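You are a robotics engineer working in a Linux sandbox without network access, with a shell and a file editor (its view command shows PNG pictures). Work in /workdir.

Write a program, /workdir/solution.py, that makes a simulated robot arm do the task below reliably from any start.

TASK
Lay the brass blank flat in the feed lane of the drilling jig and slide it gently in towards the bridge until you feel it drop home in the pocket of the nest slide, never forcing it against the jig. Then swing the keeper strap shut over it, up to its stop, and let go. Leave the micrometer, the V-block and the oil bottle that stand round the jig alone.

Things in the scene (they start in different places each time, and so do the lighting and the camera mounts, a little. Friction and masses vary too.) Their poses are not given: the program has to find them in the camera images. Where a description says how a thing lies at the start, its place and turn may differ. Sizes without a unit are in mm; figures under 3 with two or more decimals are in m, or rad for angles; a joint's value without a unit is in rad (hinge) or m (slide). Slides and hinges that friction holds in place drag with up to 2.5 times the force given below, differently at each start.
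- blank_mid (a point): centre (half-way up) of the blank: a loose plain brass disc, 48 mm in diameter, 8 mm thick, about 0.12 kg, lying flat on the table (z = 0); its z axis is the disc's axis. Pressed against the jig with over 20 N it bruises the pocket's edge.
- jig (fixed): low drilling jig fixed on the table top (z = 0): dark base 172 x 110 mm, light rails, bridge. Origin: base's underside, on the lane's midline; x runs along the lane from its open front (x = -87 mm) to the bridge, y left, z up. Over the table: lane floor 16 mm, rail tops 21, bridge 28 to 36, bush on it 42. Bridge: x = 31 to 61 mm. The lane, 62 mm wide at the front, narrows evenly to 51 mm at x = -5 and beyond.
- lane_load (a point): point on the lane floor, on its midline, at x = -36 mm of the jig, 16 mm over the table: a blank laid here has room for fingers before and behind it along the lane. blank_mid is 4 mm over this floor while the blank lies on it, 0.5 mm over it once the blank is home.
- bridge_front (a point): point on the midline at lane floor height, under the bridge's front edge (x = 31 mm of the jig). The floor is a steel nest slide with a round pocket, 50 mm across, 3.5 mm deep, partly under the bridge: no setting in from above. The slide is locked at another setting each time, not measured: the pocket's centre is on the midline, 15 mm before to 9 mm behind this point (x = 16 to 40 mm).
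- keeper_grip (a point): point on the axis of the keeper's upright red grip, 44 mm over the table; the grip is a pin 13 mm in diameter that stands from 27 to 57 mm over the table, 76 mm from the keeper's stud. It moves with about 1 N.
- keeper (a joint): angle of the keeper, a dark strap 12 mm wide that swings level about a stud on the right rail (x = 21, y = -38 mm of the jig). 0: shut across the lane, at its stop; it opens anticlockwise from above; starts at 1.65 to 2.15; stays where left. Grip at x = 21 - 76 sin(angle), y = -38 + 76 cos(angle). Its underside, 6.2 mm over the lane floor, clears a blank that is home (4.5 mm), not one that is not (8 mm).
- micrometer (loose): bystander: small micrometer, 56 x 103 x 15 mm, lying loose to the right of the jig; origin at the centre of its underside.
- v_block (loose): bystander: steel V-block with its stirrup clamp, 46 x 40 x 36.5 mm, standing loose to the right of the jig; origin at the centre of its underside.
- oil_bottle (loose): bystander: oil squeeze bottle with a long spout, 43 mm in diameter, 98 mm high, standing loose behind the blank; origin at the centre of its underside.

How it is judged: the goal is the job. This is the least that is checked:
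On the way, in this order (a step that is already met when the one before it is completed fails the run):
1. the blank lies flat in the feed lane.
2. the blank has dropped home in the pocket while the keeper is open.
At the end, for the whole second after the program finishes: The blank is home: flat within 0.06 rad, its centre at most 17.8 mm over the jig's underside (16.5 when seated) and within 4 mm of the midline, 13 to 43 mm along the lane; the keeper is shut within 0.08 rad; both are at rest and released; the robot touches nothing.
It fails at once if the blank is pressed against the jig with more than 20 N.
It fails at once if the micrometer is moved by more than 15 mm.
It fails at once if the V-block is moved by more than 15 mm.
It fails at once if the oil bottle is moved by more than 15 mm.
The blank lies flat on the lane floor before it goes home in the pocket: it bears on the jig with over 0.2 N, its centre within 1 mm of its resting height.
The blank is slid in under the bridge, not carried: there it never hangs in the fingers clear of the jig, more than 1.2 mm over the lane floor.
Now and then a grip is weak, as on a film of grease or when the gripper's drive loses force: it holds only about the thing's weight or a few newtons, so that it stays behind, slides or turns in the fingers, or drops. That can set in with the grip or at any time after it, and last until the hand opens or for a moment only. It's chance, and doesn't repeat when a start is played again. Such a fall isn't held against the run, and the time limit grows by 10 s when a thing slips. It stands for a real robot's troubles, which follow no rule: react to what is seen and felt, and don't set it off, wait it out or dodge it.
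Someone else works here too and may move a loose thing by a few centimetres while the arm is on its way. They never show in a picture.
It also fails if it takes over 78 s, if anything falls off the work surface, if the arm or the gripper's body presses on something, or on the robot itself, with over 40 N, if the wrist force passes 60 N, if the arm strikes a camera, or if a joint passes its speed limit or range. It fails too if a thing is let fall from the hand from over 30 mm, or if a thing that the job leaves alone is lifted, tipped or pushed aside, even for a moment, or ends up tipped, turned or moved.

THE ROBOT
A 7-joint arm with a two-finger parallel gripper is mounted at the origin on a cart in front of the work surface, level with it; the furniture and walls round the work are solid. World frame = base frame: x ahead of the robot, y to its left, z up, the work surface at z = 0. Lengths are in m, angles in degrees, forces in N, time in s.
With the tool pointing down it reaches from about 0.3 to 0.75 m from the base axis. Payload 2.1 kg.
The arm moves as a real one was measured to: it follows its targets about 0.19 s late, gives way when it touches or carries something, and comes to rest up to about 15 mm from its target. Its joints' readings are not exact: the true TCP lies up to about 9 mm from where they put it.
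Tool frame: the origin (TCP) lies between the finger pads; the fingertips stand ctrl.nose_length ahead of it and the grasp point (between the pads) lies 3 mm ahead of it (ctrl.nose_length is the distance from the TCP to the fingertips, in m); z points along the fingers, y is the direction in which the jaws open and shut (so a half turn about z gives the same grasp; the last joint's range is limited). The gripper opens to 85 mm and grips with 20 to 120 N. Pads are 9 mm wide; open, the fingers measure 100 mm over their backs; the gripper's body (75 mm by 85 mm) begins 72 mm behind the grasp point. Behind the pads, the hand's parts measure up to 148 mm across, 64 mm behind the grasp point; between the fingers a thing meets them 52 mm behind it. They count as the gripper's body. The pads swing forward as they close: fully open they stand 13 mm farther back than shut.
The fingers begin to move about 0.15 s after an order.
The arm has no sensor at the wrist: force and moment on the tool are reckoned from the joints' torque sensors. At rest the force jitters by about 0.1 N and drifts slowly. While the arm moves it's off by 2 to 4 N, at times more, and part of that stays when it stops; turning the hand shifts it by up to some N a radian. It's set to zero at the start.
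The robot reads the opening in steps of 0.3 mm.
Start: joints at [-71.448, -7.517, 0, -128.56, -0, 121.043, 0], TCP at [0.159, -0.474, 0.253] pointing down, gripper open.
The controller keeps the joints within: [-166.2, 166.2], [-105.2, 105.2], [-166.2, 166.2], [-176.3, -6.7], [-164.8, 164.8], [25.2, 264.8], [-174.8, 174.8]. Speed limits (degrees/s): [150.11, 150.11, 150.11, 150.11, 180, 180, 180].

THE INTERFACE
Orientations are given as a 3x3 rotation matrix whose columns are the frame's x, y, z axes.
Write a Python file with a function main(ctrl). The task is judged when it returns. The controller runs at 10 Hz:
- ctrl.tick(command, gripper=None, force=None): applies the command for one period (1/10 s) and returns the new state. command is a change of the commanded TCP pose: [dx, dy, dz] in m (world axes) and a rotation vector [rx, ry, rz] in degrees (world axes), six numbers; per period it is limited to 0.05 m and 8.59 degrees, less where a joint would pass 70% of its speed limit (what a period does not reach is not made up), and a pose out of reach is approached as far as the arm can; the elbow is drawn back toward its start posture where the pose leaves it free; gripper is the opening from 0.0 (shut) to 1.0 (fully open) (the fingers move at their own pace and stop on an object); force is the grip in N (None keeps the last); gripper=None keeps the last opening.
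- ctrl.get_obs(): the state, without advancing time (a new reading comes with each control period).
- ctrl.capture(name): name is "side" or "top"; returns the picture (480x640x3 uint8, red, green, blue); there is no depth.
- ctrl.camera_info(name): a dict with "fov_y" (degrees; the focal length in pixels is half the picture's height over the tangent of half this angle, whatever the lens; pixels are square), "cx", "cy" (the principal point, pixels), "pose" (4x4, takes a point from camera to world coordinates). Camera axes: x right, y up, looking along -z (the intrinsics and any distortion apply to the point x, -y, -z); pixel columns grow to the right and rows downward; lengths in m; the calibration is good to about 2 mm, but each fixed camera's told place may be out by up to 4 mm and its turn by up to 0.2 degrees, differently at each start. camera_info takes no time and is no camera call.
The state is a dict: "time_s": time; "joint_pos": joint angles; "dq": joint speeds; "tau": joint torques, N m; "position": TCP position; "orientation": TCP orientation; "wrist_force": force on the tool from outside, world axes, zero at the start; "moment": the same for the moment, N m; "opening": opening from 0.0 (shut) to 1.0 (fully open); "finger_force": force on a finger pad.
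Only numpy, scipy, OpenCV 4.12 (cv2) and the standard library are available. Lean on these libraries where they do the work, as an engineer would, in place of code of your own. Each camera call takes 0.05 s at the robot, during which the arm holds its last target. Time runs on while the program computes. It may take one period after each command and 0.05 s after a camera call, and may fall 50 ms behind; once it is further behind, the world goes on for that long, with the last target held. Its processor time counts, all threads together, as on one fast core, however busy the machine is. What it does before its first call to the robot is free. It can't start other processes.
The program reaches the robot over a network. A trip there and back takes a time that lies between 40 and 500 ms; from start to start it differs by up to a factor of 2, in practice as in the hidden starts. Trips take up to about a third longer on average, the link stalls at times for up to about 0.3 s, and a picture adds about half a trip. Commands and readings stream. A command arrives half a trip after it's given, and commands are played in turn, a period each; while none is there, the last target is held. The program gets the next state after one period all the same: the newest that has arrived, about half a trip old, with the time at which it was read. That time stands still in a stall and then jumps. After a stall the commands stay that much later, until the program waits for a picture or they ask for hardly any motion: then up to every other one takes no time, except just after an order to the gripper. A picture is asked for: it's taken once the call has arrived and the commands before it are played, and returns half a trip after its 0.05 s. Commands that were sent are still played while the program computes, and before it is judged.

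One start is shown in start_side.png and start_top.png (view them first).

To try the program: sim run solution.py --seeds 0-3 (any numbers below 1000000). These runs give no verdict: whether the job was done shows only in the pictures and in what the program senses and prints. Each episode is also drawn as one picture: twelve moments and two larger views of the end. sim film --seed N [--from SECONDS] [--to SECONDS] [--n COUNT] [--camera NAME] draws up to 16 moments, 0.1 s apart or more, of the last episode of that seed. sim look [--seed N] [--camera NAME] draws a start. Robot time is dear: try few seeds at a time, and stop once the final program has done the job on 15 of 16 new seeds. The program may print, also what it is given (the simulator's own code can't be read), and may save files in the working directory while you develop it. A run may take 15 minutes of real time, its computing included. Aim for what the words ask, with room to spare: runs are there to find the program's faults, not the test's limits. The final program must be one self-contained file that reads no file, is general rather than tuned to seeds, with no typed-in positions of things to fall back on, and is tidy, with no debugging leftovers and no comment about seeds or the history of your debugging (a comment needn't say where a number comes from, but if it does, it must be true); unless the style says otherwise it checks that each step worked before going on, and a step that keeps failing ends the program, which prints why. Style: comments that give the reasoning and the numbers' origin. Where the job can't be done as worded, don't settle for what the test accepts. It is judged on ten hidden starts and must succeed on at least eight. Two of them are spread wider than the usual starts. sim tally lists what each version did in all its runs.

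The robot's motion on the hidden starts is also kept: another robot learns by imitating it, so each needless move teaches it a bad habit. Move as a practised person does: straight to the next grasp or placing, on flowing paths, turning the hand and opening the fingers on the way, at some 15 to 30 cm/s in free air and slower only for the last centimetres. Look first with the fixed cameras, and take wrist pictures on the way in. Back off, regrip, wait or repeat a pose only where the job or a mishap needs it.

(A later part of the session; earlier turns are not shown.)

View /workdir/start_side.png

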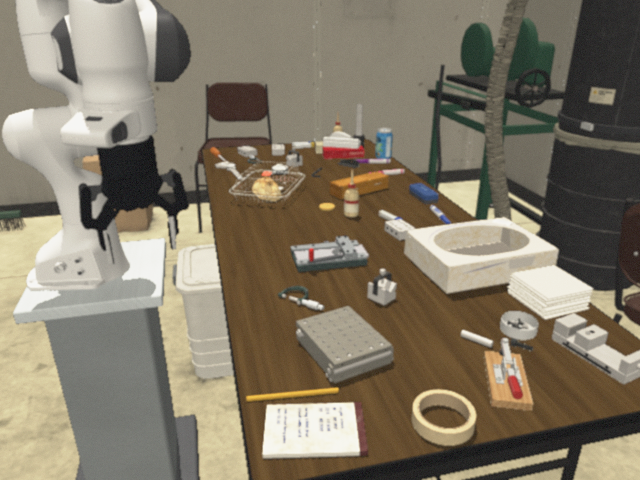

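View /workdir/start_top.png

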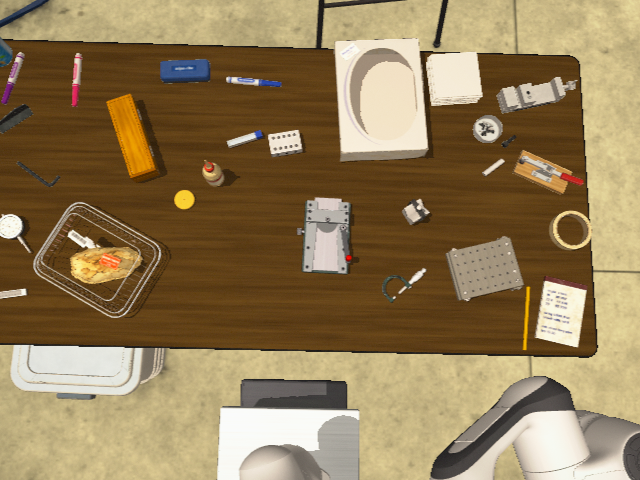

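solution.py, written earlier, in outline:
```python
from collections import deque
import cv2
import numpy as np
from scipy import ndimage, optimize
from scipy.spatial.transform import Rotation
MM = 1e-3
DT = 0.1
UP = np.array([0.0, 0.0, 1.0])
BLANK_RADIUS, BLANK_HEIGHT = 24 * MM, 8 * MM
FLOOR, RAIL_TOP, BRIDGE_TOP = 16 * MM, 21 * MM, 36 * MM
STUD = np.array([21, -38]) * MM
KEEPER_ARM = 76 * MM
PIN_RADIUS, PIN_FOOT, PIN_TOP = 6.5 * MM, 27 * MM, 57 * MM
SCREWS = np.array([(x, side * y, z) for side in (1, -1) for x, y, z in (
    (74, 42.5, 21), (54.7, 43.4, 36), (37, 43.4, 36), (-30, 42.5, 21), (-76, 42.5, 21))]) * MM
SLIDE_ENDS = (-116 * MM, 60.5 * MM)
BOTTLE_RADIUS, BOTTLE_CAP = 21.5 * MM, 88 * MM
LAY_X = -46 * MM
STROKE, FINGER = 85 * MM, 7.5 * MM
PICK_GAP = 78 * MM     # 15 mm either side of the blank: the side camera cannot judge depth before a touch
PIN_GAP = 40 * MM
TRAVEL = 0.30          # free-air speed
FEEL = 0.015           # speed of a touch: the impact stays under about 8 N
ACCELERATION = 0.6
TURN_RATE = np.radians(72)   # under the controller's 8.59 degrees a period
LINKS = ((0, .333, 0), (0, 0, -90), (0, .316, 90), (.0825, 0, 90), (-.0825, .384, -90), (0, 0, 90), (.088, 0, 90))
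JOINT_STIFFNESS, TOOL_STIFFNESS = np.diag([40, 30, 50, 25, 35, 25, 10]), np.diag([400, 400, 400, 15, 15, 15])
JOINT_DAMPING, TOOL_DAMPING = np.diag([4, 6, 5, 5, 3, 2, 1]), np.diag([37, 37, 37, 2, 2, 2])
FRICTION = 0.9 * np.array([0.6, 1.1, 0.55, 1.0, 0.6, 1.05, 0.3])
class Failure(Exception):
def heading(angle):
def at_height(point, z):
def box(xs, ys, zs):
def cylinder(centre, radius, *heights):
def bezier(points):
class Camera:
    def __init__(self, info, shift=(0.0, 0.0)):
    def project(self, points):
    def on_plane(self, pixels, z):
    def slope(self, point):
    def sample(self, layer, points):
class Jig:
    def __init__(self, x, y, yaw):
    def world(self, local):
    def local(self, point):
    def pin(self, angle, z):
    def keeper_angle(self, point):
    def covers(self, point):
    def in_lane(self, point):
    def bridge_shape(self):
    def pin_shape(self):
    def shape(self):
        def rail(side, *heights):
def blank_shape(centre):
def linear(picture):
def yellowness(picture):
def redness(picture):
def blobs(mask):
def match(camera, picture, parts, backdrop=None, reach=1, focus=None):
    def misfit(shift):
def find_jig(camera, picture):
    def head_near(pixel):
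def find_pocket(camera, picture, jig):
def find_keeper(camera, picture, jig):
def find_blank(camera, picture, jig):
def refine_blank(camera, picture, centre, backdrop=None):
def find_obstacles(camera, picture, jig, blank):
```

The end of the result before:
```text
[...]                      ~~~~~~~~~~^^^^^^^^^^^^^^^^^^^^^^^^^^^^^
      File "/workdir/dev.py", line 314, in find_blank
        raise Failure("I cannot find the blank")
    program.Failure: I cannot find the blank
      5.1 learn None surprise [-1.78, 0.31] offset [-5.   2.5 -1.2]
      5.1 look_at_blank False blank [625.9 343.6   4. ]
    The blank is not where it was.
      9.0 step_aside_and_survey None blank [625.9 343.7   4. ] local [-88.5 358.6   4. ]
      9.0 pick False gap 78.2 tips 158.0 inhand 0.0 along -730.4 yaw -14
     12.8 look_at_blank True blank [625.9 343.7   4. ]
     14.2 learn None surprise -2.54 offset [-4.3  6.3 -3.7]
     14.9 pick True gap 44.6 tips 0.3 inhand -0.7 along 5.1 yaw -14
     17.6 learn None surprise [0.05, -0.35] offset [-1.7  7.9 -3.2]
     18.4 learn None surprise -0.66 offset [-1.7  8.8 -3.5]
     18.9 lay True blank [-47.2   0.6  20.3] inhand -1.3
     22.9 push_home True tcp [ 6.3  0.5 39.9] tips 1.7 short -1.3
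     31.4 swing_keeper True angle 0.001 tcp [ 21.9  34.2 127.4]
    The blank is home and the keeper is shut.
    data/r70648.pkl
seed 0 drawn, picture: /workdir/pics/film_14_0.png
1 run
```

View /workdir/pics/film_14_0.png

```bash
cd /workdir; cat > tl.py <<'E'
import pickle,sys,numpy as np,cv2
from solution import Jig,Camera
np.set_printoptions(precision=1,suppress=True,linewidth=200,floatmode='fixed')
L=pickle.load(open('data/%s.pkl'%sys.argv[1],'rb'));j=Jig(*L['jig'][0][:2],L['jig'][1]);a,b=map(float,sys.argv[2:4])
for t,o,tg,off,tr,y in L['ticks']:
    if a<=o['time_s']<=b:print('%.2f'%o['time_s'],t[:6],j.local(tg)*1e3,j.local(o['position']+off)*1e3,'trim',tr*1e3,'F',o['wrist_force']@j.axes,'%.0f gap %.1f ff %.0f'%(np.degrees(y),o['opening']*85,o['finger_force']))
E
cat > pv.py <<'E'
import pickle,sys,numpy as np,cv2,dbg
from solution import Jig,Camera
t=[]
for f in sys.argv[1:]:
    L=pickle.load(open('data/%s.pkl'%f,'rb'))
    for n,im,o in L['pics'][2:]:
        c=Camera(L['info'][n]);u,v=c.project(o['position']-[0,0,.02] if n=='side' else L['jig'][0]).astype(int)
        t.append(cv2.resize(im[v-45:v+45,u-45:u+45],None,fx=4,fy=4,interpolation=cv2.INTER_CUBIC))
dbg.save(t,min(5,len(t)))
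E
python3 tl.py r70648 12 32; python3 pv.py r70648
```

View /workdir/pics/z.png

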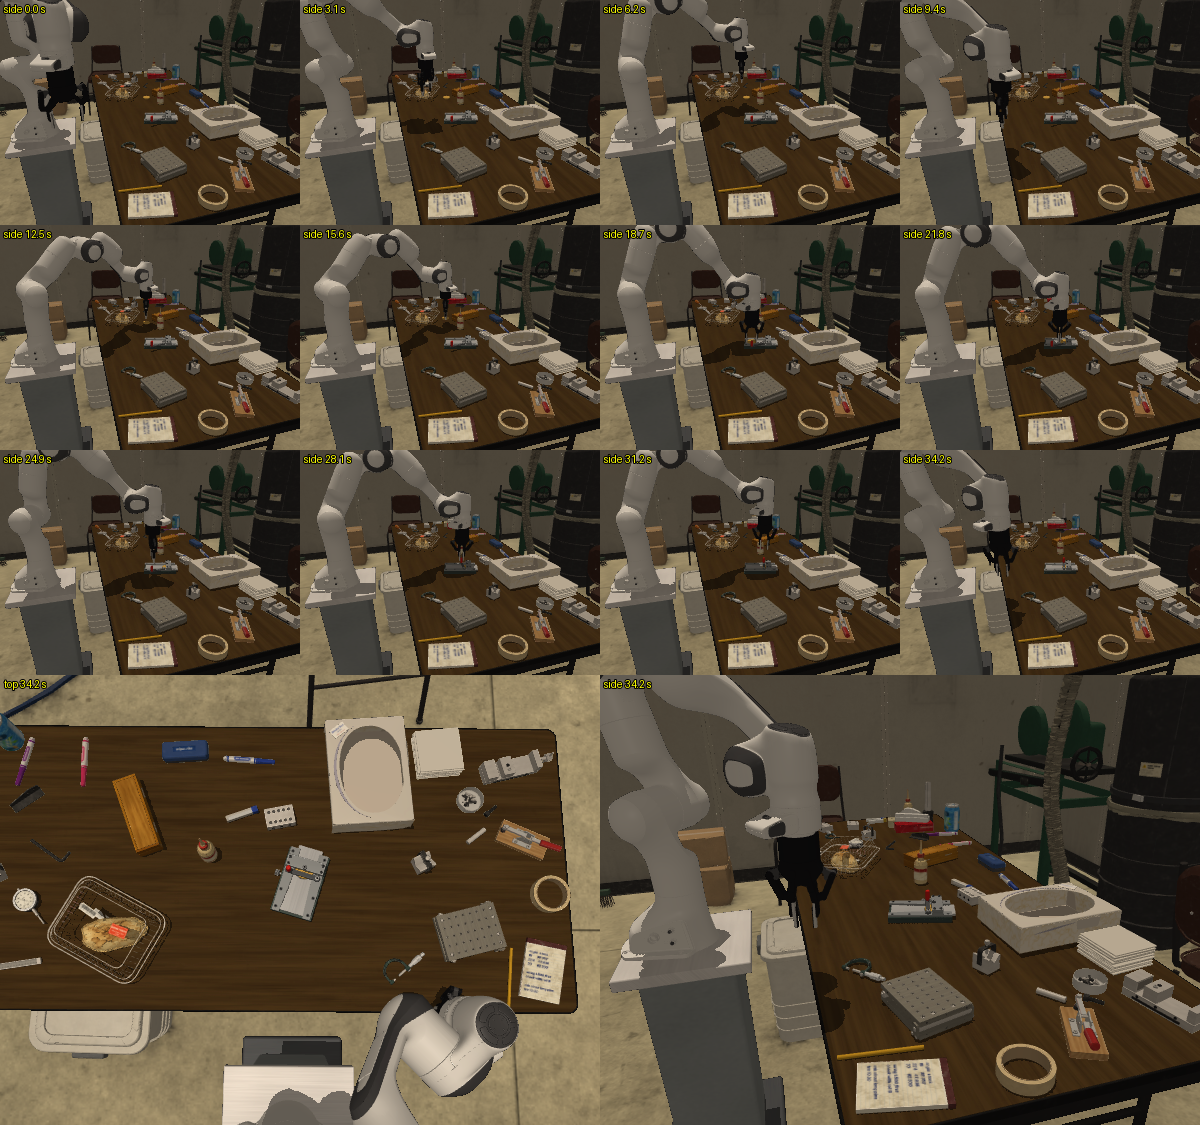

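```text
12.00 pick [-89.4 353.9  74.3] [-100.2  314.7   97.8] trim [0.1 1.1 1.1] F [-4.2 -3.3 -0.9] -14 gap 78.2 ff 0
12.10 pick [-88.6 357.8  66.8] [-97.1 332.0  89.0] trim [0.1 1.1 1.1] F [-4.5 -2.8  0.4] -14 gap 78.2 ff 0
12.20 pick [-88.5 358.4  62.0] [-95.0 345.2  80.2] trim [0.2 1.1 1.1] F [-4.8 -1.8  0.1] -14 gap 78.2 ff 0
12.29 pick [-88.5 358.6  61.2] [-93.7 353.1  72.0] trim [0.2 1.1 1.1] F [-5.1 -1.5  0.1] -14 gap 78.2 ff 0
12.39 look [-88.5 358.6  61.2] [-93.3 356.6  64.0] trim [0.2 1.1 1.1] F [-5.3 -2.9  0.1] -14 gap 78.2 ff 0
12.50 look [-88.5 358.6  61.2] [-92.5 357.7  57.7] trim [0.2 1.1 1.1] F [-2.8 -1.4  0.1] -14 gap 78.2 ff 0
12.60 look [-88.5 358.6  61.2] [-91.4 356.2  55.8] trim [0.3 1.1 1.2] F [-3.9 -1.0 -0.3] -14 gap 78.2 ff 0
12.93 pick [-88.5 358.6  55.2] [-86.0 356.3  59.0] trim [0.1 1.6 1.6] F [-4.2 -2.4 -0.6] -14 gap 78.2 ff 0
13.03 pick [-88.5 358.6  43.2] [-86.3 356.8  59.1] trim [0.0 1.7 1.7] F [-3.7 -2.6 -0.6] -14 gap 78.2 ff 0
13.13 pick [-88.5 358.6  31.6] [-86.6 356.9  58.5] trim [-0.0  1.8  1.7] F [-3.8 -2.7  0.2] -14 gap 78.2 ff 0
13.23 pick [-88.5 358.6  23.7] [-86.5 357.2  54.6] trim [-0.0  1.8  1.7] F [-3.8 -2.8  1.0] -14 gap 78.2 ff 0
13.33 pick [-88.5 358.6  19.3] [-87.5 356.5  45.4] trim [-0.1  1.9  1.7] F [-6.5 -2.9  1.1] -14 gap 78.2 ff 0
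13.43 pick [-88.5 358.6  19.2] [-88.9 355.9  34.5] trim [-0.1  1.9  1.7] F [-5.9 -1.4 -0.2] -14 gap 78.2 ff 0
13.53 feel [-88.5 358.6  17.7] [-90.1 355.8  23.5] trim [-0.0  2.0  1.7] F [-5.3 -1.2  0.5] -14 gap 78.2 ff 0
13.63 feel [-88.5 358.6  16.2] [-91.3 355.3  15.7] trim [0.0 2.0 1.7] F [-3.4 -4.4 -1.5] -14 gap 78.2 ff 0
13.73 feel [-88.5 358.6  14.7] [-90.8 355.8  14.8] trim [0.1 2.1 1.8] F [-3.0 -2.5 -0.9] -14 gap 78.2 ff 0
13.82 feel [-88.5 358.6  13.2] [-89.6 355.9  15.6] trim [0.2 2.2 1.8] F [-4.1 -2.4 -0.9] -14 gap 78.2 ff 0
13.93 feel [-88.5 358.6  11.7] [-88.4 355.8  15.7] trim [0.2 2.2 1.8] F [-5.2 -2.3 -0.3] -14 gap 78.2 ff 0
14.03 feel [-88.5 358.6  10.2] [-87.6 356.0  15.1] trim [0.2 2.2 1.8] F [-5.6 -1.6 -0.3] -14 gap 78.2 ff 0
14.13 feel [-88.5 358.6   8.7] [-87.6 356.3  14.0] trim [0.2 2.2 1.8] F [-7.3 -5.3  5.5] -14 gap 78.2 ff 3
14.23 feel [-88.5 358.6   7.2] [-87.6 356.3  13.9] trim [0.2 2.5 1.8] F [-8.0 -5.6  7.0] -14 gap 78.2 ff 3
14.33 move_f [-88.9 362.6  15.8] [-88.0 360.4  11.5] trim [0.2 2.5 1.8] F [-9.0 -6.9  9.1] -14 gap 78.2 ff 5
14.43 move_f [-88.9 362.6  20.0] [-88.1 360.4  11.5] trim [0.2 2.5 1.8] F [-8.9 -7.5  9.9] -14 gap 78.2 ff 5
14.53 move_f [-88.9 362.6  20.0] [-88.1 361.5  12.9] trim [0.2 2.5 1.8] F [-5.0 -0.2  1.5] -14 gap 74.5 ff 1
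14.62 move_f [-88.9 362.6  20.0] [-88.0 363.8  16.8] trim [0.2 2.5 1.8] F [-4.6 -3.2 -2.0] -14 gap 61.0 ff 0
14.73 move_f [-88.9 362.6  20.0] [-87.9 365.1  19.9] trim [0.2 2.5 1.8] F [-5.0 -2.5 -0.2] -14 gap 45.3 ff 36
14.83 move_f [-88.9 362.6  20.0] [-87.9 364.5  20.6] trim [0.2 2.5 1.8] F [-4.0 -2.3 -2.9] -14 gap 44.6 ff 43
14.93 move_f [-88.9 362.6  20.0] [-88.0 363.7  20.0] trim [0.2 2.5 1.8] F [-3.4 -1.7 -0.4] -14 gap 44.6 ff 44
15.03 lay [-88.9 362.6  26.0] [-88.0 363.7  20.0] trim [0.1 2.4 1.8] F [-4.4 -2.4  0.6] -14 gap 44.6 ff 44
15.13 lay [-89.2 362.0  38.0] [-88.0 363.6  20.0] trim [0.0 2.4 1.8] F [-4.3 -2.0  0.1] -14 gap 44.6 ff 44
15.22 lay [-91.7 356.7  54.8] [-87.9 363.3  20.2] trim [-0.0  2.4  1.8] F [-4.2 -2.7 -2.1] -14 gap 44.6 ff 44
15.32 lay [-99.2 338.5  67.9] [-87.7 362.9  22.3] trim [-0.0  2.4  1.8] F [-4.3 -2.4 -3.3] -14 gap 44.6 ff 44
15.43 lay [-107.5  312.6   74.3] [-87.5 361.9  30.8] trim [-0.0  2.4  1.8] F [-3.7 -2.6 -4.9] -20 gap 44.6 ff 44
15.53 lay [-114.1  285.4   77.4] [-89.4 357.1  44.8] trim [-0.0  2.4  1.8] F [-3.2 -1.3 -4.1] -28 gap 44.6 ff 44
15.63 lay [-118.8  257.8   79.0] [-95.0 343.5  60.7] trim [-0.0  2.4  1.8] F [-3.1  0.8 -3.0] -35 gap 44.6 ff 44
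15.72 lay [-121.6  229.8   79.7] [-101.0  322.4   72.8] trim [-0.0  2.4  1.9] F [-2.9  0.3 -1.9] -42 gap 44.6 ff 44
15.83 lay [-122.4  201.7   80.0] [-107.8  291.3   81.1] trim [-0.1  2.4  1.8] F [-4.8 -1.5 -0.4] -49 gap 44.6 ff 44
15.93 lay [-121.2  173.7   79.8] [-113.2  260.4   83.4] trim [-0.1  2.4  1.8] F [-3.7  1.1 -1.9] -56 gap 44.6 ff 44
16.03 lay [-117.7  145.8   79.4] [-117.4  229.7   82.4] trim [-0.1  2.4  1.8] F [-2.0  0.7 -2.0] -64 gap 44.6 ff 44
16.13 lay [-112.0  118.3   78.6] [-119.4  199.6   80.4] trim [-0.1  2.4  1.8] F [-3.1  0.4 -2.1] -71 gap 44.6 ff 44
16.23 lay [-103.9   91.4   77.6] [-119.3  170.5   78.6] trim [-0.1  2.4  1.8] F [-2.9  1.0 -0.4] -78 gap 44.6 ff 44
16.33 lay [-93.8  66.8  76.2] [-117.0  142.1   77.3] trim [-0.1  2.4  1.8] F [-3.0  1.2 -0.9] -85 gap 44.6 ff 44
16.40 lay [-83.2  46.4  74.7] [-114.0  123.5   76.7] trim [-0.1  2.4  1.8] F [-1.9  0.4 -2.7] -91 gap 44.6 ff 44
16.53 lay [-72.9  30.0  73.1] [-104.9   87.3   75.5] trim [-0.1  2.4  1.8] F [-0.7  1.1 -1.8] -96 gap 44.6 ff 44
16.63 lay [-63.5  17.4  71.4] [-96.2  62.6  74.5] trim [-0.1  2.4  1.8] F [-1.2  1.7 -2.9] -100 gap 44.6 ff 44
16.73 lay [-55.5   8.3  69.5] [-87.9  41.7  74.5] trim [-0.1  2.4  1.8] F [ 0.8  0.5 -0.6] -103 gap 44.6 ff 44
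16.82 lay [-49.6   2.4  67.4] [-80.0  26.2  74.0] trim [-0.1  2.4  1.8] F [ 0.9  0.3 -1.1] -105 gap 44.6 ff 44
16.93 lay [-46.3  -0.4  64.9] [-69.0  13.4  72.2] trim [-0.1  2.4  1.8] F [ 0.8 -1.0 -2.8] -106 gap 44.6 ff 44
17.03 lay [-46.0  -0.7  64.0] [-59.5   5.7  69.3] trim [-0.0  2.5  1.8] F [0.9 1.1 0.2] -107 gap 44.6 ff 44
17.13 look [-46.0  -0.7  64.0] [-52.3   0.2  65.7] trim [-0.0  2.5  1.8] F [ 1.3 -0.5 -1.1] -107 gap 44.6 ff 44
17.23 look [-46.0  -0.7  64.0] [-48.6  -3.3  62.4] trim [0.0 2.5 1.9] F [ 1.7 -0.8 -1.9] -107 gap 44.6 ff 44
17.33 look [-46.0  -0.7  64.0] [-47.4  -4.8  60.1] trim [0.1 2.5 1.9] F [ 2.0 -0.9 -2.4] -107 gap 44.6 ff 44
17.66 lay [-46.0  -0.5  58.2] [-47.9   2.1  59.9] trim [0.4 2.5 2.3] F [ 0.8 -2.6 -4.3] -107 gap 44.6 ff 44
17.75 lay [-46.0  -1.1  50.2] [-48.0   2.6  59.9] trim [0.4 2.4 2.5] F [ 0.5 -1.5 -3.6] -107 gap 44.6 ff 44
17.86 lay [-46.0  -1.2  44.4] [-47.8   2.6  59.3] trim [0.5 2.2 2.5] F [ 0.4 -0.8 -3.2] -107 gap 44.6 ff 44
17.96 lay [-46.0  -1.2  43.0] [-46.8   1.8  56.1] trim [0.5 2.1 2.5] F [ 2.1 -0.7 -0.5] -107 gap 44.6 ff 44
18.05 feel [-46.0  -1.2  41.5] [-46.6   0.2  50.5] trim [0.5 2.0 2.6] F [ 2.9  0.6 -0.0] -107 gap 44.6 ff 44
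18.16 feel [-46.0  -1.2  40.0] [-46.7  -1.1  43.3] trim [0.5 1.9 2.5] F [ 2.3  0.4 -2.3] -107 gap 44.6 ff 44
18.25 feel [-46.0  -1.2  38.5] [-47.0  -1.5  38.8] trim [0.6 1.9 2.5] F [ 1.4 -1.3 -2.1] -107 gap 44.6 ff 44
18.36 feel [-46.0  -1.2  37.0] [-47.0  -1.4  36.7] trim [0.6 1.9 2.6] F [ 0.0 -2.7  1.0] -107 gap 44.6 ff 45
18.45 feel [-46.0  -1.2  35.5] [-47.0  -1.4  36.7] trim [0.7 1.9 2.7] F [ 1.8 -2.5  2.0] -107 gap 44.6 ff 45
18.55 move_f [-46.0  -0.4  36.4] [-47.0  -0.6  36.3] trim [0.7 1.9 2.7] F [ 2.0 -2.5  2.6] -107 gap 44.6 ff 45
18.66 move_f [-46.0  -0.4  36.4] [-47.0  -0.6  36.2] trim [0.7 1.9 2.7] F [ 0.9 -2.5  5.0] -107 gap 44.6 ff 46
18.76 move_f [-46.0  -0.4  36.4] [-47.0  -0.5  36.1] trim [0.7 1.9 2.7] F [ 2.1 -1.5 -0.1] -107 gap 48.3 ff 0
18.86 move_f [-46.0  -0.4  36.4] [-47.2   0.2  36.0] trim [0.7 1.9 2.7] F [ 2.8 -1.4  0.2] -107 gap 58.0 ff 0
18.96 push_h [-46.1  -0.4  42.4] [-47.4   0.6  35.8] trim [0.8 1.8 2.8] F [ 3.9 -1.9 -0.1] -107 gap 58.0 ff 0
19.06 push_h [-48.5  -0.4  54.0] [-47.4   0.8  35.7] trim [0.9 1.7 2.8] F [ 3.8 -2.0 -0.2] -107 gap 58.0 ff 0
19.16 push_h [-58.6  -0.3  59.8] [-47.0   0.7  36.3] trim [0.9 1.7 2.8] F [ 3.2 -1.3 -1.1] -107 gap 58.0 ff 0
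19.26 push_h [-70.6  -0.2  60.4] [-45.5   0.5  40.7] trim [0.9 1.6 2.8] F [ 3.0 -0.2 -2.4] -107 gap 58.0 ff 0
19.36 push_h [-81.9  -0.0  56.9] [-47.2   0.6  49.2] trim [0.9 1.6 2.8] F [ 1.9 -2.6 -3.5] -107 gap 54.3 ff 0
19.46 push_h [-85.5  -0.0  48.5] [-54.7   0.7  57.5] trim [0.9 1.6 2.8] F [ 4.0  0.3 -0.2] -107 gap 39.6 ff 0
19.55 push_h [-85.7  -0.0  42.7] [-65.9   0.9  61.2] trim [0.9 1.6 2.8] F [3.4 1.0 0.5] -107 gap 26.2 ff 0
19.66 push_h [-85.7  -0.0  41.5] [-79.2   1.4  59.6] trim [0.9 1.5 2.8] F [0.8 0.4 1.0] -107 gap 9.7 ff 0
19.76 push_h [-82.4  -0.0  39.7] [-87.0   1.7  53.8] trim [0.9 1.5 2.7] F [ 2.2 -0.5 -0.4] -107 gap 0.0 ff 0
19.86 push_h [-77.9  -0.0  39.6] [-91.0   1.3  47.9] trim [1.0 1.5 2.7] F [ 1.5 -0.3 -0.5] -107 gap 0.0 ff 0
19.96 push_h [-73.4  -0.0  39.5] [-91.2   0.2  42.7] trim [1.0 1.4 2.7] F [0.8 0.1 0.3] -107 gap 0.0 ff 0
20.06 push_h [-68.9   0.0  39.5] [-87.0  -0.7  39.4] trim [1.1 1.3 2.7] F [ 1.1  1.1 -0.2] -107 gap 0.0 ff 0
20.15 push_h [-64.4  -0.0  39.5] [-81.0  -1.0  38.1] trim [1.2 1.3 2.8] F [ 1.2  0.2 -0.6] -107 gap 0.0 ff 0
20.25 push_h [-59.9  -0.0  39.5] [-75.5  -1.2  38.1] trim [1.3 1.4 3.0] F [ 1.3 -0.6 -1.9] -107 gap -0.0 ff 0
20.36 push_h [-55.4   0.0  39.5] [-69.5  -0.7  38.9] trim [1.3 1.5 3.1] F [ 1.1 -2.0 -1.7] -107 gap -0.0 ff 0
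20.46 push_h [-50.9   0.0  39.5] [-64.6  -0.3  39.4] trim [1.3 1.5 3.2] F [ 1.9 -0.5 -1.8] -107 gap -0.0 ff 0
20.56 push_h [-46.4   0.0  39.5] [-60.2   0.0  39.6] trim [1.3 1.6 3.2] F [ 2.3 -0.4 -1.2] -107 gap -0.0 ff 0
20.65 push_h [-41.9  -0.0  39.5] [-56.3   0.3  39.7] trim [1.3 1.6 3.2] F [ 2.1 -0.1 -1.8] -107 gap -0.0 ff 0
20.76 push_h [-37.4  -0.0  39.5] [-51.7   0.6  39.7] trim [1.3 1.5 3.1] F [ 0.5 -0.2  0.3] -107 gap -0.0 ff 0
20.86 push_h [-32.9   0.0  39.5] [-47.2   0.7  39.8] trim [1.3 1.5 3.1] F [ 0.8 -1.1 -0.4] -107 gap -0.0 ff 0
20.96 push_h [-28.4  -0.0  39.5] [-42.8   0.8  39.7] trim [1.3 1.4 3.1] F [ 1.1 -0.1 -0.9] -107 gap -0.0 ff 0
21.06 push_h [-23.9   0.0  39.5] [-38.3   0.8  39.8] trim [1.2 1.4 3.1] F [ 0.1 -0.9 -1.2] -107 gap -0.0 ff 0
21.16 push_h [-19.4   0.0  39.5] [-33.9   0.8  39.7] trim [1.2 1.3 3.1] F [ 0.7 -0.4 -0.4] -107 gap -0.0 ff 0
21.25 push_h [-14.9  -0.0  39.5] [-29.8   0.8  39.8] trim [1.2 1.2 3.0] F [ 0.8 -0.4  0.4] -107 gap -0.0 ff 0
21.36 push_h [-10.4  -0.0  39.5] [-25.0   0.9  39.7] trim [1.1 1.2 3.0] F [ 0.4 -0.0  1.0] -107 gap -0.0 ff 0
21.46 push_h [-5.9 -0.0 39.5] [-20.5   0.9  39.8] trim [1.1 1.1 3.0] F [-0.1  1.1 -1.8] -107 gap -0.0 ff 0
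21.56 push_h [-2.0  0.0 39.5] [-16.1   0.9  39.8] trim [1.1 1.0 3.0] F [ 1.4  0.1 -2.9] -107 gap -0.0 ff 0
21.65 feel [-0.5 -0.0 39.5] [-12.0   0.9  39.8] trim [1.1 0.9 3.0] F [ 0.9  0.0 -1.8] -107 gap -0.0 ff 0
21.76 feel [ 1.0 -0.0 39.5] [-7.3  0.8 39.9] trim [1.1 0.9 3.0] F [ 1.4  1.5 -0.8] -107 gap -0.0 ff 0
21.86 feel [ 2.5 -0.0 39.5] [-3.5  0.6 39.9] trim [1.1 0.8 2.9] F [ 1.2 -0.4 -0.3] -107 gap -0.0 ff 0
21.95 feel [ 4.0 -0.0 39.5] [-1.3  0.5 40.1] trim [1.0 0.8 2.9] F [ 0.7 -0.1 -0.2] -107 gap -0.0 ff 0
22.06 feel [ 5.5 -0.0 39.5] [ 0.6  0.4 40.2] trim [1.0 0.7 2.8] F [ 0.3 -0.0 -0.2] -107 gap -0.0 ff 0
22.16 feel [ 7.0 -0.0 39.5] [ 2.1  0.3 40.1] trim [1.0 0.7 2.8] F [ 0.7 -0.4 -0.9] -107 gap -0.0 ff 0
22.26 feel [ 8.5 -0.0 39.5] [ 3.5  0.2 40.0] trim [1.0 0.6 2.7] F [ 0.3 -0.1 -1.0] -107 gap 0.0 ff 0
22.35 feel [10.0 -0.0 39.5] [ 4.7  0.1 39.9] trim [1.0 0.6 2.6] F [ 0.5  0.2 -0.5] -107 gap -0.0 ff 0
22.46 feel [11.5 -0.0 39.5] [ 5.6  0.2 39.9] trim [1.0 0.6 2.6] F [-0.2  0.8  0.1] -107 gap -0.0 ff 1
22.56 feel [13.0 -0.0 39.5] [ 5.8  0.4 39.9] trim [1.0 0.6 2.5] F [-0.2  0.3 -0.4] -107 gap -0.0 ff 1
22.66 feel [14.5 -0.0 39.5] [ 6.0  0.5 39.9] trim [1.0 0.6 2.5] F [-1.0 -0.2 -0.1] -107 gap -0.0 ff 1
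22.75 feel [16.0 -0.0 39.5] [ 6.2  0.5 39.9] trim [1.0 0.6 2.5] F [-1.1  0.1 -0.4] -107 gap -0.0 ff 1
22.86 feel [17.5 -0.0 39.5] [ 6.3  0.5 39.9] trim [1.0 0.6 2.5] F [-2.0  0.6  0.2] -107 gap -0.0 ff 2
22.96 swing_ [ 3.9 -0.1 44.7] [ 6.5  0.5 39.9] trim [1.0 0.5 2.4] F [-2.4  0.2  0.6] -107 gap -0.0 ff 2
23.06 swing_ [ 2.5 -0.4 52.4] [ 6.7  0.5 39.9] trim [1.0 0.5 2.4] F [-2.5 -0.7  1.1] -105 gap -0.0 ff 2
23.15 swing_ [ 1.3 -1.2 60.1] [ 5.9  0.4 40.0] trim [0.9 0.4 2.4] F [ 2.2  0.0 -1.9] -97 gap -0.0 ff 0
23.26 swing_ [-0.1 -2.7 67.6] [ 3.1 -0.4 43.2] trim [0.9 0.4 2.4] F [ 1.0  0.4 -1.8] -90 gap 0.0 ff 0
23.36 swing_ [-1.8 -5.0 74.9] [ 1.6 -0.1 50.1] trim [1.0 0.4 2.4] F [ 1.2 -0.6 -2.4] -83 gap 0.0 ff 0
23.46 swing_ [-4.0 -8.3 81.6] [ 1.6  0.3 58.9] trim [1.1 0.4 2.4] F [ 1.1  1.1 -0.6] -76 gap 0.0 ff 0
23.56 swing_ [ -6.6 -12.7  87.4] [ 1.7 -0.5 67.7] trim [1.0 0.3 2.4] F [ 2.0  0.6 -2.0] -69 gap 0.0 ff 0
23.66 swing_ [ -9.8 -17.8  92.4] [ 0.8 -3.0 75.6] trim [0.9 0.3 2.4] F [ 0.7 -0.2 -1.3] -61 gap 3.7 ff 0
23.76 swing_ [-13.2 -23.6  96.4] [-1.0 -6.7 82.5] trim [0.8 0.2 2.3] F [ 0.0  1.2 -1.1] -54 gap 18.4 ff 0
23.86 swing_ [-16.7 -29.7  99.6] [ -3.5 -11.2  88.5] trim [0.7 0.2 2.2] F [-0.6 -0.2 -1.8] -47 gap 33.2 ff 0
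23.95 swing_ [-20.5 -36.1 102.2] [ -6.2 -16.0  93.2] trim [0.5 0.2 2.2] F [-1.8  0.9 -2.2] -40 gap 39.9 ff 0
24.06 swing_ [-24.2 -42.6 104.2] [-10.0 -22.2  97.5] trim [0.4 0.2 2.1] F [-1.4 -0.2 -2.5] -33 gap 39.9 ff 0
24.06 swing_ [-28.1 -49.3 105.6] [-10.0 -22.2  97.5] trim [0.3 0.3 2.0] F [-1.4 -0.2 -2.5] -25 gap 39.9 ff 0
24.06 swing_ [-32.0 -56.0 106.5] [-10.0 -22.2  97.5] trim [0.2 0.3 1.9] F [-1.4 -0.2 -2.5] -18 gap 39.9 ff 0
24.36 swing_ [-35.9 -62.7 106.8] [-23.2 -41.6 103.2] trim [0.1 0.3 1.8] F [-1.9 -0.6 -0.0] -11 gap 39.9 ff 0
24.46 swing_ [-39.7 -69.4 105.9] [-25.1 -44.7 104.3] trim [0.1 0.3 1.8] F [-4.2 -1.4 -1.4] -4 gap 39.9 ff 0
24.56 swing_ [-43.1 -75.2 102.2] [-27.0 -45.8 104.7] trim [0.1 0.3 1.9] F [-3.5  1.3 -0.4] 3 gap 39.9 ff 0
24.65 swing_ [-44.1 -77.1  94.8] [-29.6 -48.8 104.8] trim [0.1 0.3 1.9] F [-4.5 -0.7  0.1] 11 gap 39.9 ff 0
24.75 swing_ [-44.2 -77.1  91.0] [-32.8 -55.1 105.1] trim [0.1 0.2 1.9] F [-5.2 -0.5 -1.7] 14 gap 39.9 ff 0
24.86 swing_ [-44.2 -77.1  83.0] [-36.5 -63.5 105.2] trim [0.2 0.2 2.0] F [-4.3 -1.9 -0.6] 14 gap 39.9 ff 0
24.96 swing_ [-44.2 -77.1  75.0] [-40.0 -71.0 104.2] trim [0.2 0.2 2.0] F [-4.2 -3.0 -0.6] 14 gap 39.9 ff 0
25.06 swing_ [-44.2 -77.1  67.8] [-43.1 -76.2 101.0] trim [0.2 0.2 2.1] F [-4.6 -3.6 -0.2] 14 gap 39.9 ff 0
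25.15 swing_ [-44.2 -77.1  64.2] [-45.8 -79.0  97.4] trim [0.2 0.2 2.1] F [-4.5 -3.0 -0.7] 14 gap 39.9 ff 0
25.26 move_f [-44.2 -77.1  64.2] [-47.3 -80.1  92.3] trim [0.2 0.2 2.1] F [-5.0 -5.1  0.6] 14 gap 39.9 ff 0
25.35 move_f [-44.2 -77.1  64.2] [-47.2 -80.1  85.4] trim [0.2 0.2 2.1] F [-4.9 -3.7 -0.2] 14 gap 39.9 ff 0
25.46 move_f [-44.2 -77.1  64.2] [-47.3 -79.3  75.2] trim [0.2 0.2 2.1] F [-5.0 -4.9 -0.3] 14 gap 39.9 ff 0
25.56 move_f [-44.2 -77.1  64.2] [-47.8 -77.4  66.7] trim [0.2 0.2 2.1] F [-5.2 -5.5  0.3] 14 gap 39.9 ff 0
25.65 move_f [-44.2 -77.1  64.2] [-48.2 -76.3  61.7] trim [0.2 0.2 2.1] F [-4.4 -4.5  0.0] 14 gap 35.2 ff 0
25.76 move_f [-44.2 -77.1  64.2] [-48.3 -76.0  59.8] trim [0.2 0.2 2.1] F [-5.1 -4.7  1.7] 14 gap 19.1 ff 0
25.86 move_f [-44.2 -77.1  64.2] [-47.5 -76.4  60.1] trim [0.2 0.2 2.1] F [-8.4 -4.7  3.9] 14 gap 11.1 ff 24
25.96 move_f [-44.2 -77.1  64.2] [-47.3 -76.6  60.2] trim [0.2 0.2 2.1] F [-8.2 -5.1  3.2] 14 gap 11.1 ff 24
26.06 swing_ [-47.0 -71.8  64.2] [-47.2 -76.7  60.2] trim [0.2 0.2 2.1] F [-7.5 -4.2  1.9] 10 gap 11.1 ff 24
26.16 swing_ [-50.6 -63.3  64.2] [-47.1 -76.9  60.3] trim [0.2 0.2 2.1] F [-5.3 -4.1 -2.2] 2 gap 11.1 ff 24
26.25 swing_ [-53.2 -54.5  64.2] [-47.1 -76.9  60.4] trim [0.2 0.2 2.1] F [-4.9 -4.0 -4.4] -5 gap 11.1 ff 24
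26.36 swing_ [-54.6 -45.4  64.2] [-47.1 -76.8  60.3] trim [0.2 0.2 2.1] F [-5.1 -4.7 -3.6] -12 gap 11.1 ff 24
26.46 swing_ [-55.0 -36.1  64.2] [-47.4 -76.5  60.3] trim [0.2 0.2 2.1] F [-4.7 -4.7 -2.9] -19 gap 11.1 ff 24
26.56 swing_ [-54.2 -26.9  64.2] [-49.9 -72.0  60.2] trim [0.2 0.2 2.1] F [-5.6 -4.1 -0.8] -26 gap 11.1 ff 24
26.65 swing_ [-52.3 -17.9  64.2] [-53.5 -64.2  60.3] trim [0.2 0.2 2.1] F [-5.4 -3.1 -2.7] -34 gap 11.1 ff 23
26.76 swing_ [-49.3  -9.2  64.2] [-56.9 -53.3  60.3] trim [0.2 0.2 2.1] F [-5.0 -3.7 -2.3] -41 gap 11.1 ff 24
26.86 swing_ [-45.3  -0.9  64.2] [-58.9 -43.9  60.3] trim [0.2 0.2 2.1] F [-4.4 -3.1 -4.2] -48 gap 11.1 ff 24
26.92 swing_ [-40.3   6.9  64.2] [-59.3 -38.5  60.5] trim [0.2 0.2 2.1] F [ -1.4  -1.7 -10.5] -55 gap 11.1 ff 23
26.92 swing_ [-34.4  14.0  64.2] [-59.4 -38.6  60.5] trim [0.2 0.2 2.1] F [ -1.4  -1.7 -10.5] -62 gap 11.1 ff 23
27.15 swing_ [-27.7  20.3  64.2] [-57.2 -16.1  60.4] trim [0.2 0.2 2.1] F [-4.4  0.1 -2.1] -70 gap 11.1 ff 24
27.26 swing_ [-20.3  25.8  64.2] [-54.2  -6.0  60.4] trim [0.2 0.2 2.1] F [-4.1  1.0 -3.0] -77 gap 11.1 ff 24
27.36 swing_ [-12.2  30.3  64.2] [-50.3   2.9  60.4] trim [0.2 0.2 2.1] F [-4.5 -0.2 -2.3] -84 gap 11.1 ff 24
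27.46 swing_ [-3.7 33.9 64.2] [-45.2  11.5  60.4] trim [0.2 0.2 2.1] F [-5.7  1.8 -1.9] -91 gap 11.1 ff 24
27.55 swing_ [ 5.2 36.3 64.2] [-39.6  18.7  60.4] trim [0.2 0.2 2.1] F [-4.4  3.0 -2.9] -98 gap 11.1 ff 24
27.66 swing_ [12.3 37.5 64.2] [-32.0  26.3  60.4] trim [0.2 0.2 2.1] F [-3.1  3.0 -2.9] -104 gap 11.1 ff 24
27.76 swing_ [15.7 37.8 64.2] [-23.9  32.5  60.4] trim [0.2 0.2 2.1] F [-2.5  2.4 -3.8] -107 gap 11.1 ff 24
27.85 feel [17.2 37.8 64.2] [-15.8  37.3  60.5] trim [0.2 0.1 2.2] F [-2.6  3.3 -1.5] -107 gap 11.1 ff 24
27.95 feel [18.7 37.8 64.2] [-6.5 41.4 60.4] trim [0.3 0.0 2.3] F [-0.4  1.9 -2.5] -107 gap 11.1 ff 24
28.05 feel [20.2 37.8 64.2] [ 2.9 44.2 60.5] trim [ 0.3 -0.1  2.4] F [ 0.9  4.5 -3.6] -107 gap 11.1 ff 24
28.16 feel [21.7 37.8 64.2] [10.8 45.6 60.4] trim [ 0.3 -0.2  2.5] F [ 1.2  4.1 -3.3] -107 gap 11.1 ff 24
28.25 feel [23.2 37.8 64.2] [14.4 46.0 60.4] trim [ 0.2 -0.3  2.6] F [ 0.3  3.5 -3.1] -107 gap 11.1 ff 24
28.36 feel [24.7 37.8 64.2] [15.7 46.2 60.4] trim [ 0.1 -0.6  2.9] F [ 0.5  2.9 -2.3] -107 gap 11.1 ff 24
28.42 feel [26.2 37.8 64.2] [16.1 46.2 60.4] trim [-0.0 -1.1  3.3] F [ 0.4  3.4 -2.6] -107 gap 11.1 ff 24
28.42 feel [27.7 37.8 64.2] [16.1 46.2 60.4] trim [-0.0 -1.5  3.7] F [ 0.4  3.4 -2.6] -107 gap 11.1 ff 24
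28.42 feel [27.7 37.8 64.2] [16.1 46.2 60.4] trim [ 0.2 -1.9  4.2] F [ 0.4  3.4 -2.6] -107 gap 11.1 ff 24
28.75 feel [27.7 37.8 64.2] [18.5 46.3 60.4] trim [ 0.6 -2.3  4.6] F [-0.2  5.3 -3.0] -107 gap 11.1 ff 24
28.85 feel [29.2 37.8 64.2] [19.2 46.3 60.5] trim [ 0.8 -2.7  5.0] F [-1.4  5.5 -3.8] -107 gap 11.1 ff 25
28.96 feel [30.7 37.8 64.2] [20.0 46.3 60.5] trim [ 1.2 -3.1  5.4] F [-1.6  4.4 -3.1] -107 gap 11.1 ff 25
29.06 feel [32.2 37.8 64.2] [20.5 46.3 60.5] trim [ 1.6 -3.5  5.8] F [-1.8  4.5 -3.7] -107 gap 11.1 ff 25
29.16 feel [33.7 37.8 64.2] [20.7 46.3 60.5] trim [ 1.6 -3.5  5.8] F [-1.6  3.7 -3.6] -107 gap 11.1 ff 25
29.25 move_f [20.7 37.8 64.2] [21.0 46.2 60.5] trim [ 1.6 -3.5  5.8] F [-1.9  3.7 -4.3] -107 gap 11.1 ff 25
29.36 move_f [20.7 37.8 64.2] [21.6 46.2 60.5] trim [ 1.6 -3.5  5.8] F [-2.9  3.9 -3.0] -107 gap 11.1 ff 25
29.45 move_f [20.7 37.8 64.2] [21.8 46.2 60.5] trim [ 1.6 -3.5  5.8] F [-3.6  4.0 -3.9] -107 gap 11.1 ff 25
29.56 move_f [20.7 37.8 64.2] [21.9 46.2 60.5] trim [ 1.6 -3.5  5.8] F [-4.2  4.2 -3.8] -107 gap 11.1 ff 26
29.66 move_f [20.7 37.8 64.2] [21.4 45.1 60.7] trim [ 1.6 -3.5  5.8] F [ 2.0  0.6 -1.6] -107 gap 17.1 ff 0
29.75 move_f [20.7 37.8 64.2] [21.3 39.8 63.0] trim [ 1.6 -3.5  5.8] F [ 1.6  1.2 -1.1] -107 gap 29.5 ff 0
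29.86 swing_ [20.7 37.8 70.2] [21.6 34.1 66.3] trim [ 1.5 -3.8  6.0] F [ 1.7  0.4 -0.6] -107 gap 29.9 ff 0
29.96 swing_ [20.7 37.8 82.2] [21.6 31.4 68.1] trim [ 1.5 -3.6  5.9] F [ 1.0  0.5 -0.5] -107 gap 29.9 ff 0
30.06 swing_ [20.7 37.8 98.3] [21.2 31.0 68.4] trim [ 1.5 -3.6  5.9] F [ 2.2  0.0 -0.8] -107 gap 29.9 ff 0
30.15 swing_ [ 20.7  37.8 110.7] [20.5 31.6 68.1] trim [ 1.5 -3.5  5.9] F [ 2.3  0.5 -0.3] -107 gap 29.9 ff 0
30.15 swing_ [ 20.7  37.8 119.6] [20.5 31.6 68.1] trim [ 1.5 -3.5  5.9] F [ 2.3  0.5 -0.3] -107 gap 29.9 ff 0
30.36 swing_ [ 20.7  37.8 124.8] [22.0 33.4 73.6] trim [ 1.6 -3.4  5.9] F [ 2.7 -0.3 -3.5] -107 gap 29.9 ff 0
30.46 swing_ [ 20.7  37.8 126.0] [23.2 34.9 83.6] trim [ 1.6 -3.4  5.9] F [ 2.8 -0.7 -2.3] -107 gap 29.9 ff 0
30.56 look [ 20.7  37.8 126.0] [24.3 36.0 98.0] trim [ 1.5 -3.4  5.9] F [ 2.1 -1.2 -1.9] -107 gap 29.9 ff 0
30.66 look [ 20.7  37.8 126.0] [ 24.9  36.3 112.9] trim [ 1.5 -3.3  5.9] F [ 1.5 -0.5 -0.6] -107 gap 29.9 ff 0
30.76 look [ 20.7  37.8 126.0] [ 24.9  36.5 124.6] trim [ 1.4 -3.3  5.9] F [ 1.3 -0.8  0.5] -107 gap 29.9 ff 0
30.85 look [ 20.7  37.8 126.0] [ 24.5  36.6 130.7] trim [ 1.3 -3.2  5.9] F [ 2.7 -0.5  0.1] -107 gap 29.9 ff 0
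30.96 look [ 20.7  37.8 126.0] [ 24.0  36.9 132.6] trim [ 1.1 -3.0  5.7] F [ 1.6 -1.2 -0.4] -107 gap 29.9 ff 0
31.45 step_a [ 20.6  37.7 132.0] [ 21.5  34.0 126.4] trim [ 1.1 -2.6  5.4] F [ 2.7 -0.2 -0.4] -107 gap 29.9 ff 0
31.56 step_a [ 19.0  35.1 143.5] [ 21.3  34.1 126.1] trim [ 1.1 -2.4  5.4] F [ 2.0 -0.4 -0.3] -107 gap 29.9 ff 0
31.66 step_a [ 11.8  23.1 154.4] [ 21.4  34.6 127.4] trim [ 1.1 -2.3  5.4] F [ 2.3 -0.6 -0.8] -107 gap 29.9 ff 0
31.76 step_a [  0.0   3.5 161.2] [ 21.1  34.9 132.4] trim [ 1.1 -2.3  5.4] F [ 1.5  0.2 -2.7] -107 gap 29.9 ff 0
31.86 step_a [-15.3 -22.0 165.6] [ 20.3  31.5 142.2] trim [ 1.1 -2.3  5.4] F [ 3.9  0.9 -2.0] -107 gap 29.9 ff 0
31.96 step_a [-30.7 -47.6 168.3] [ 15.8  21.2 153.8] trim [ 1.1 -2.2  5.4] F [ 3.1  1.9 -1.5] -107 gap 29.9 ff 0
```

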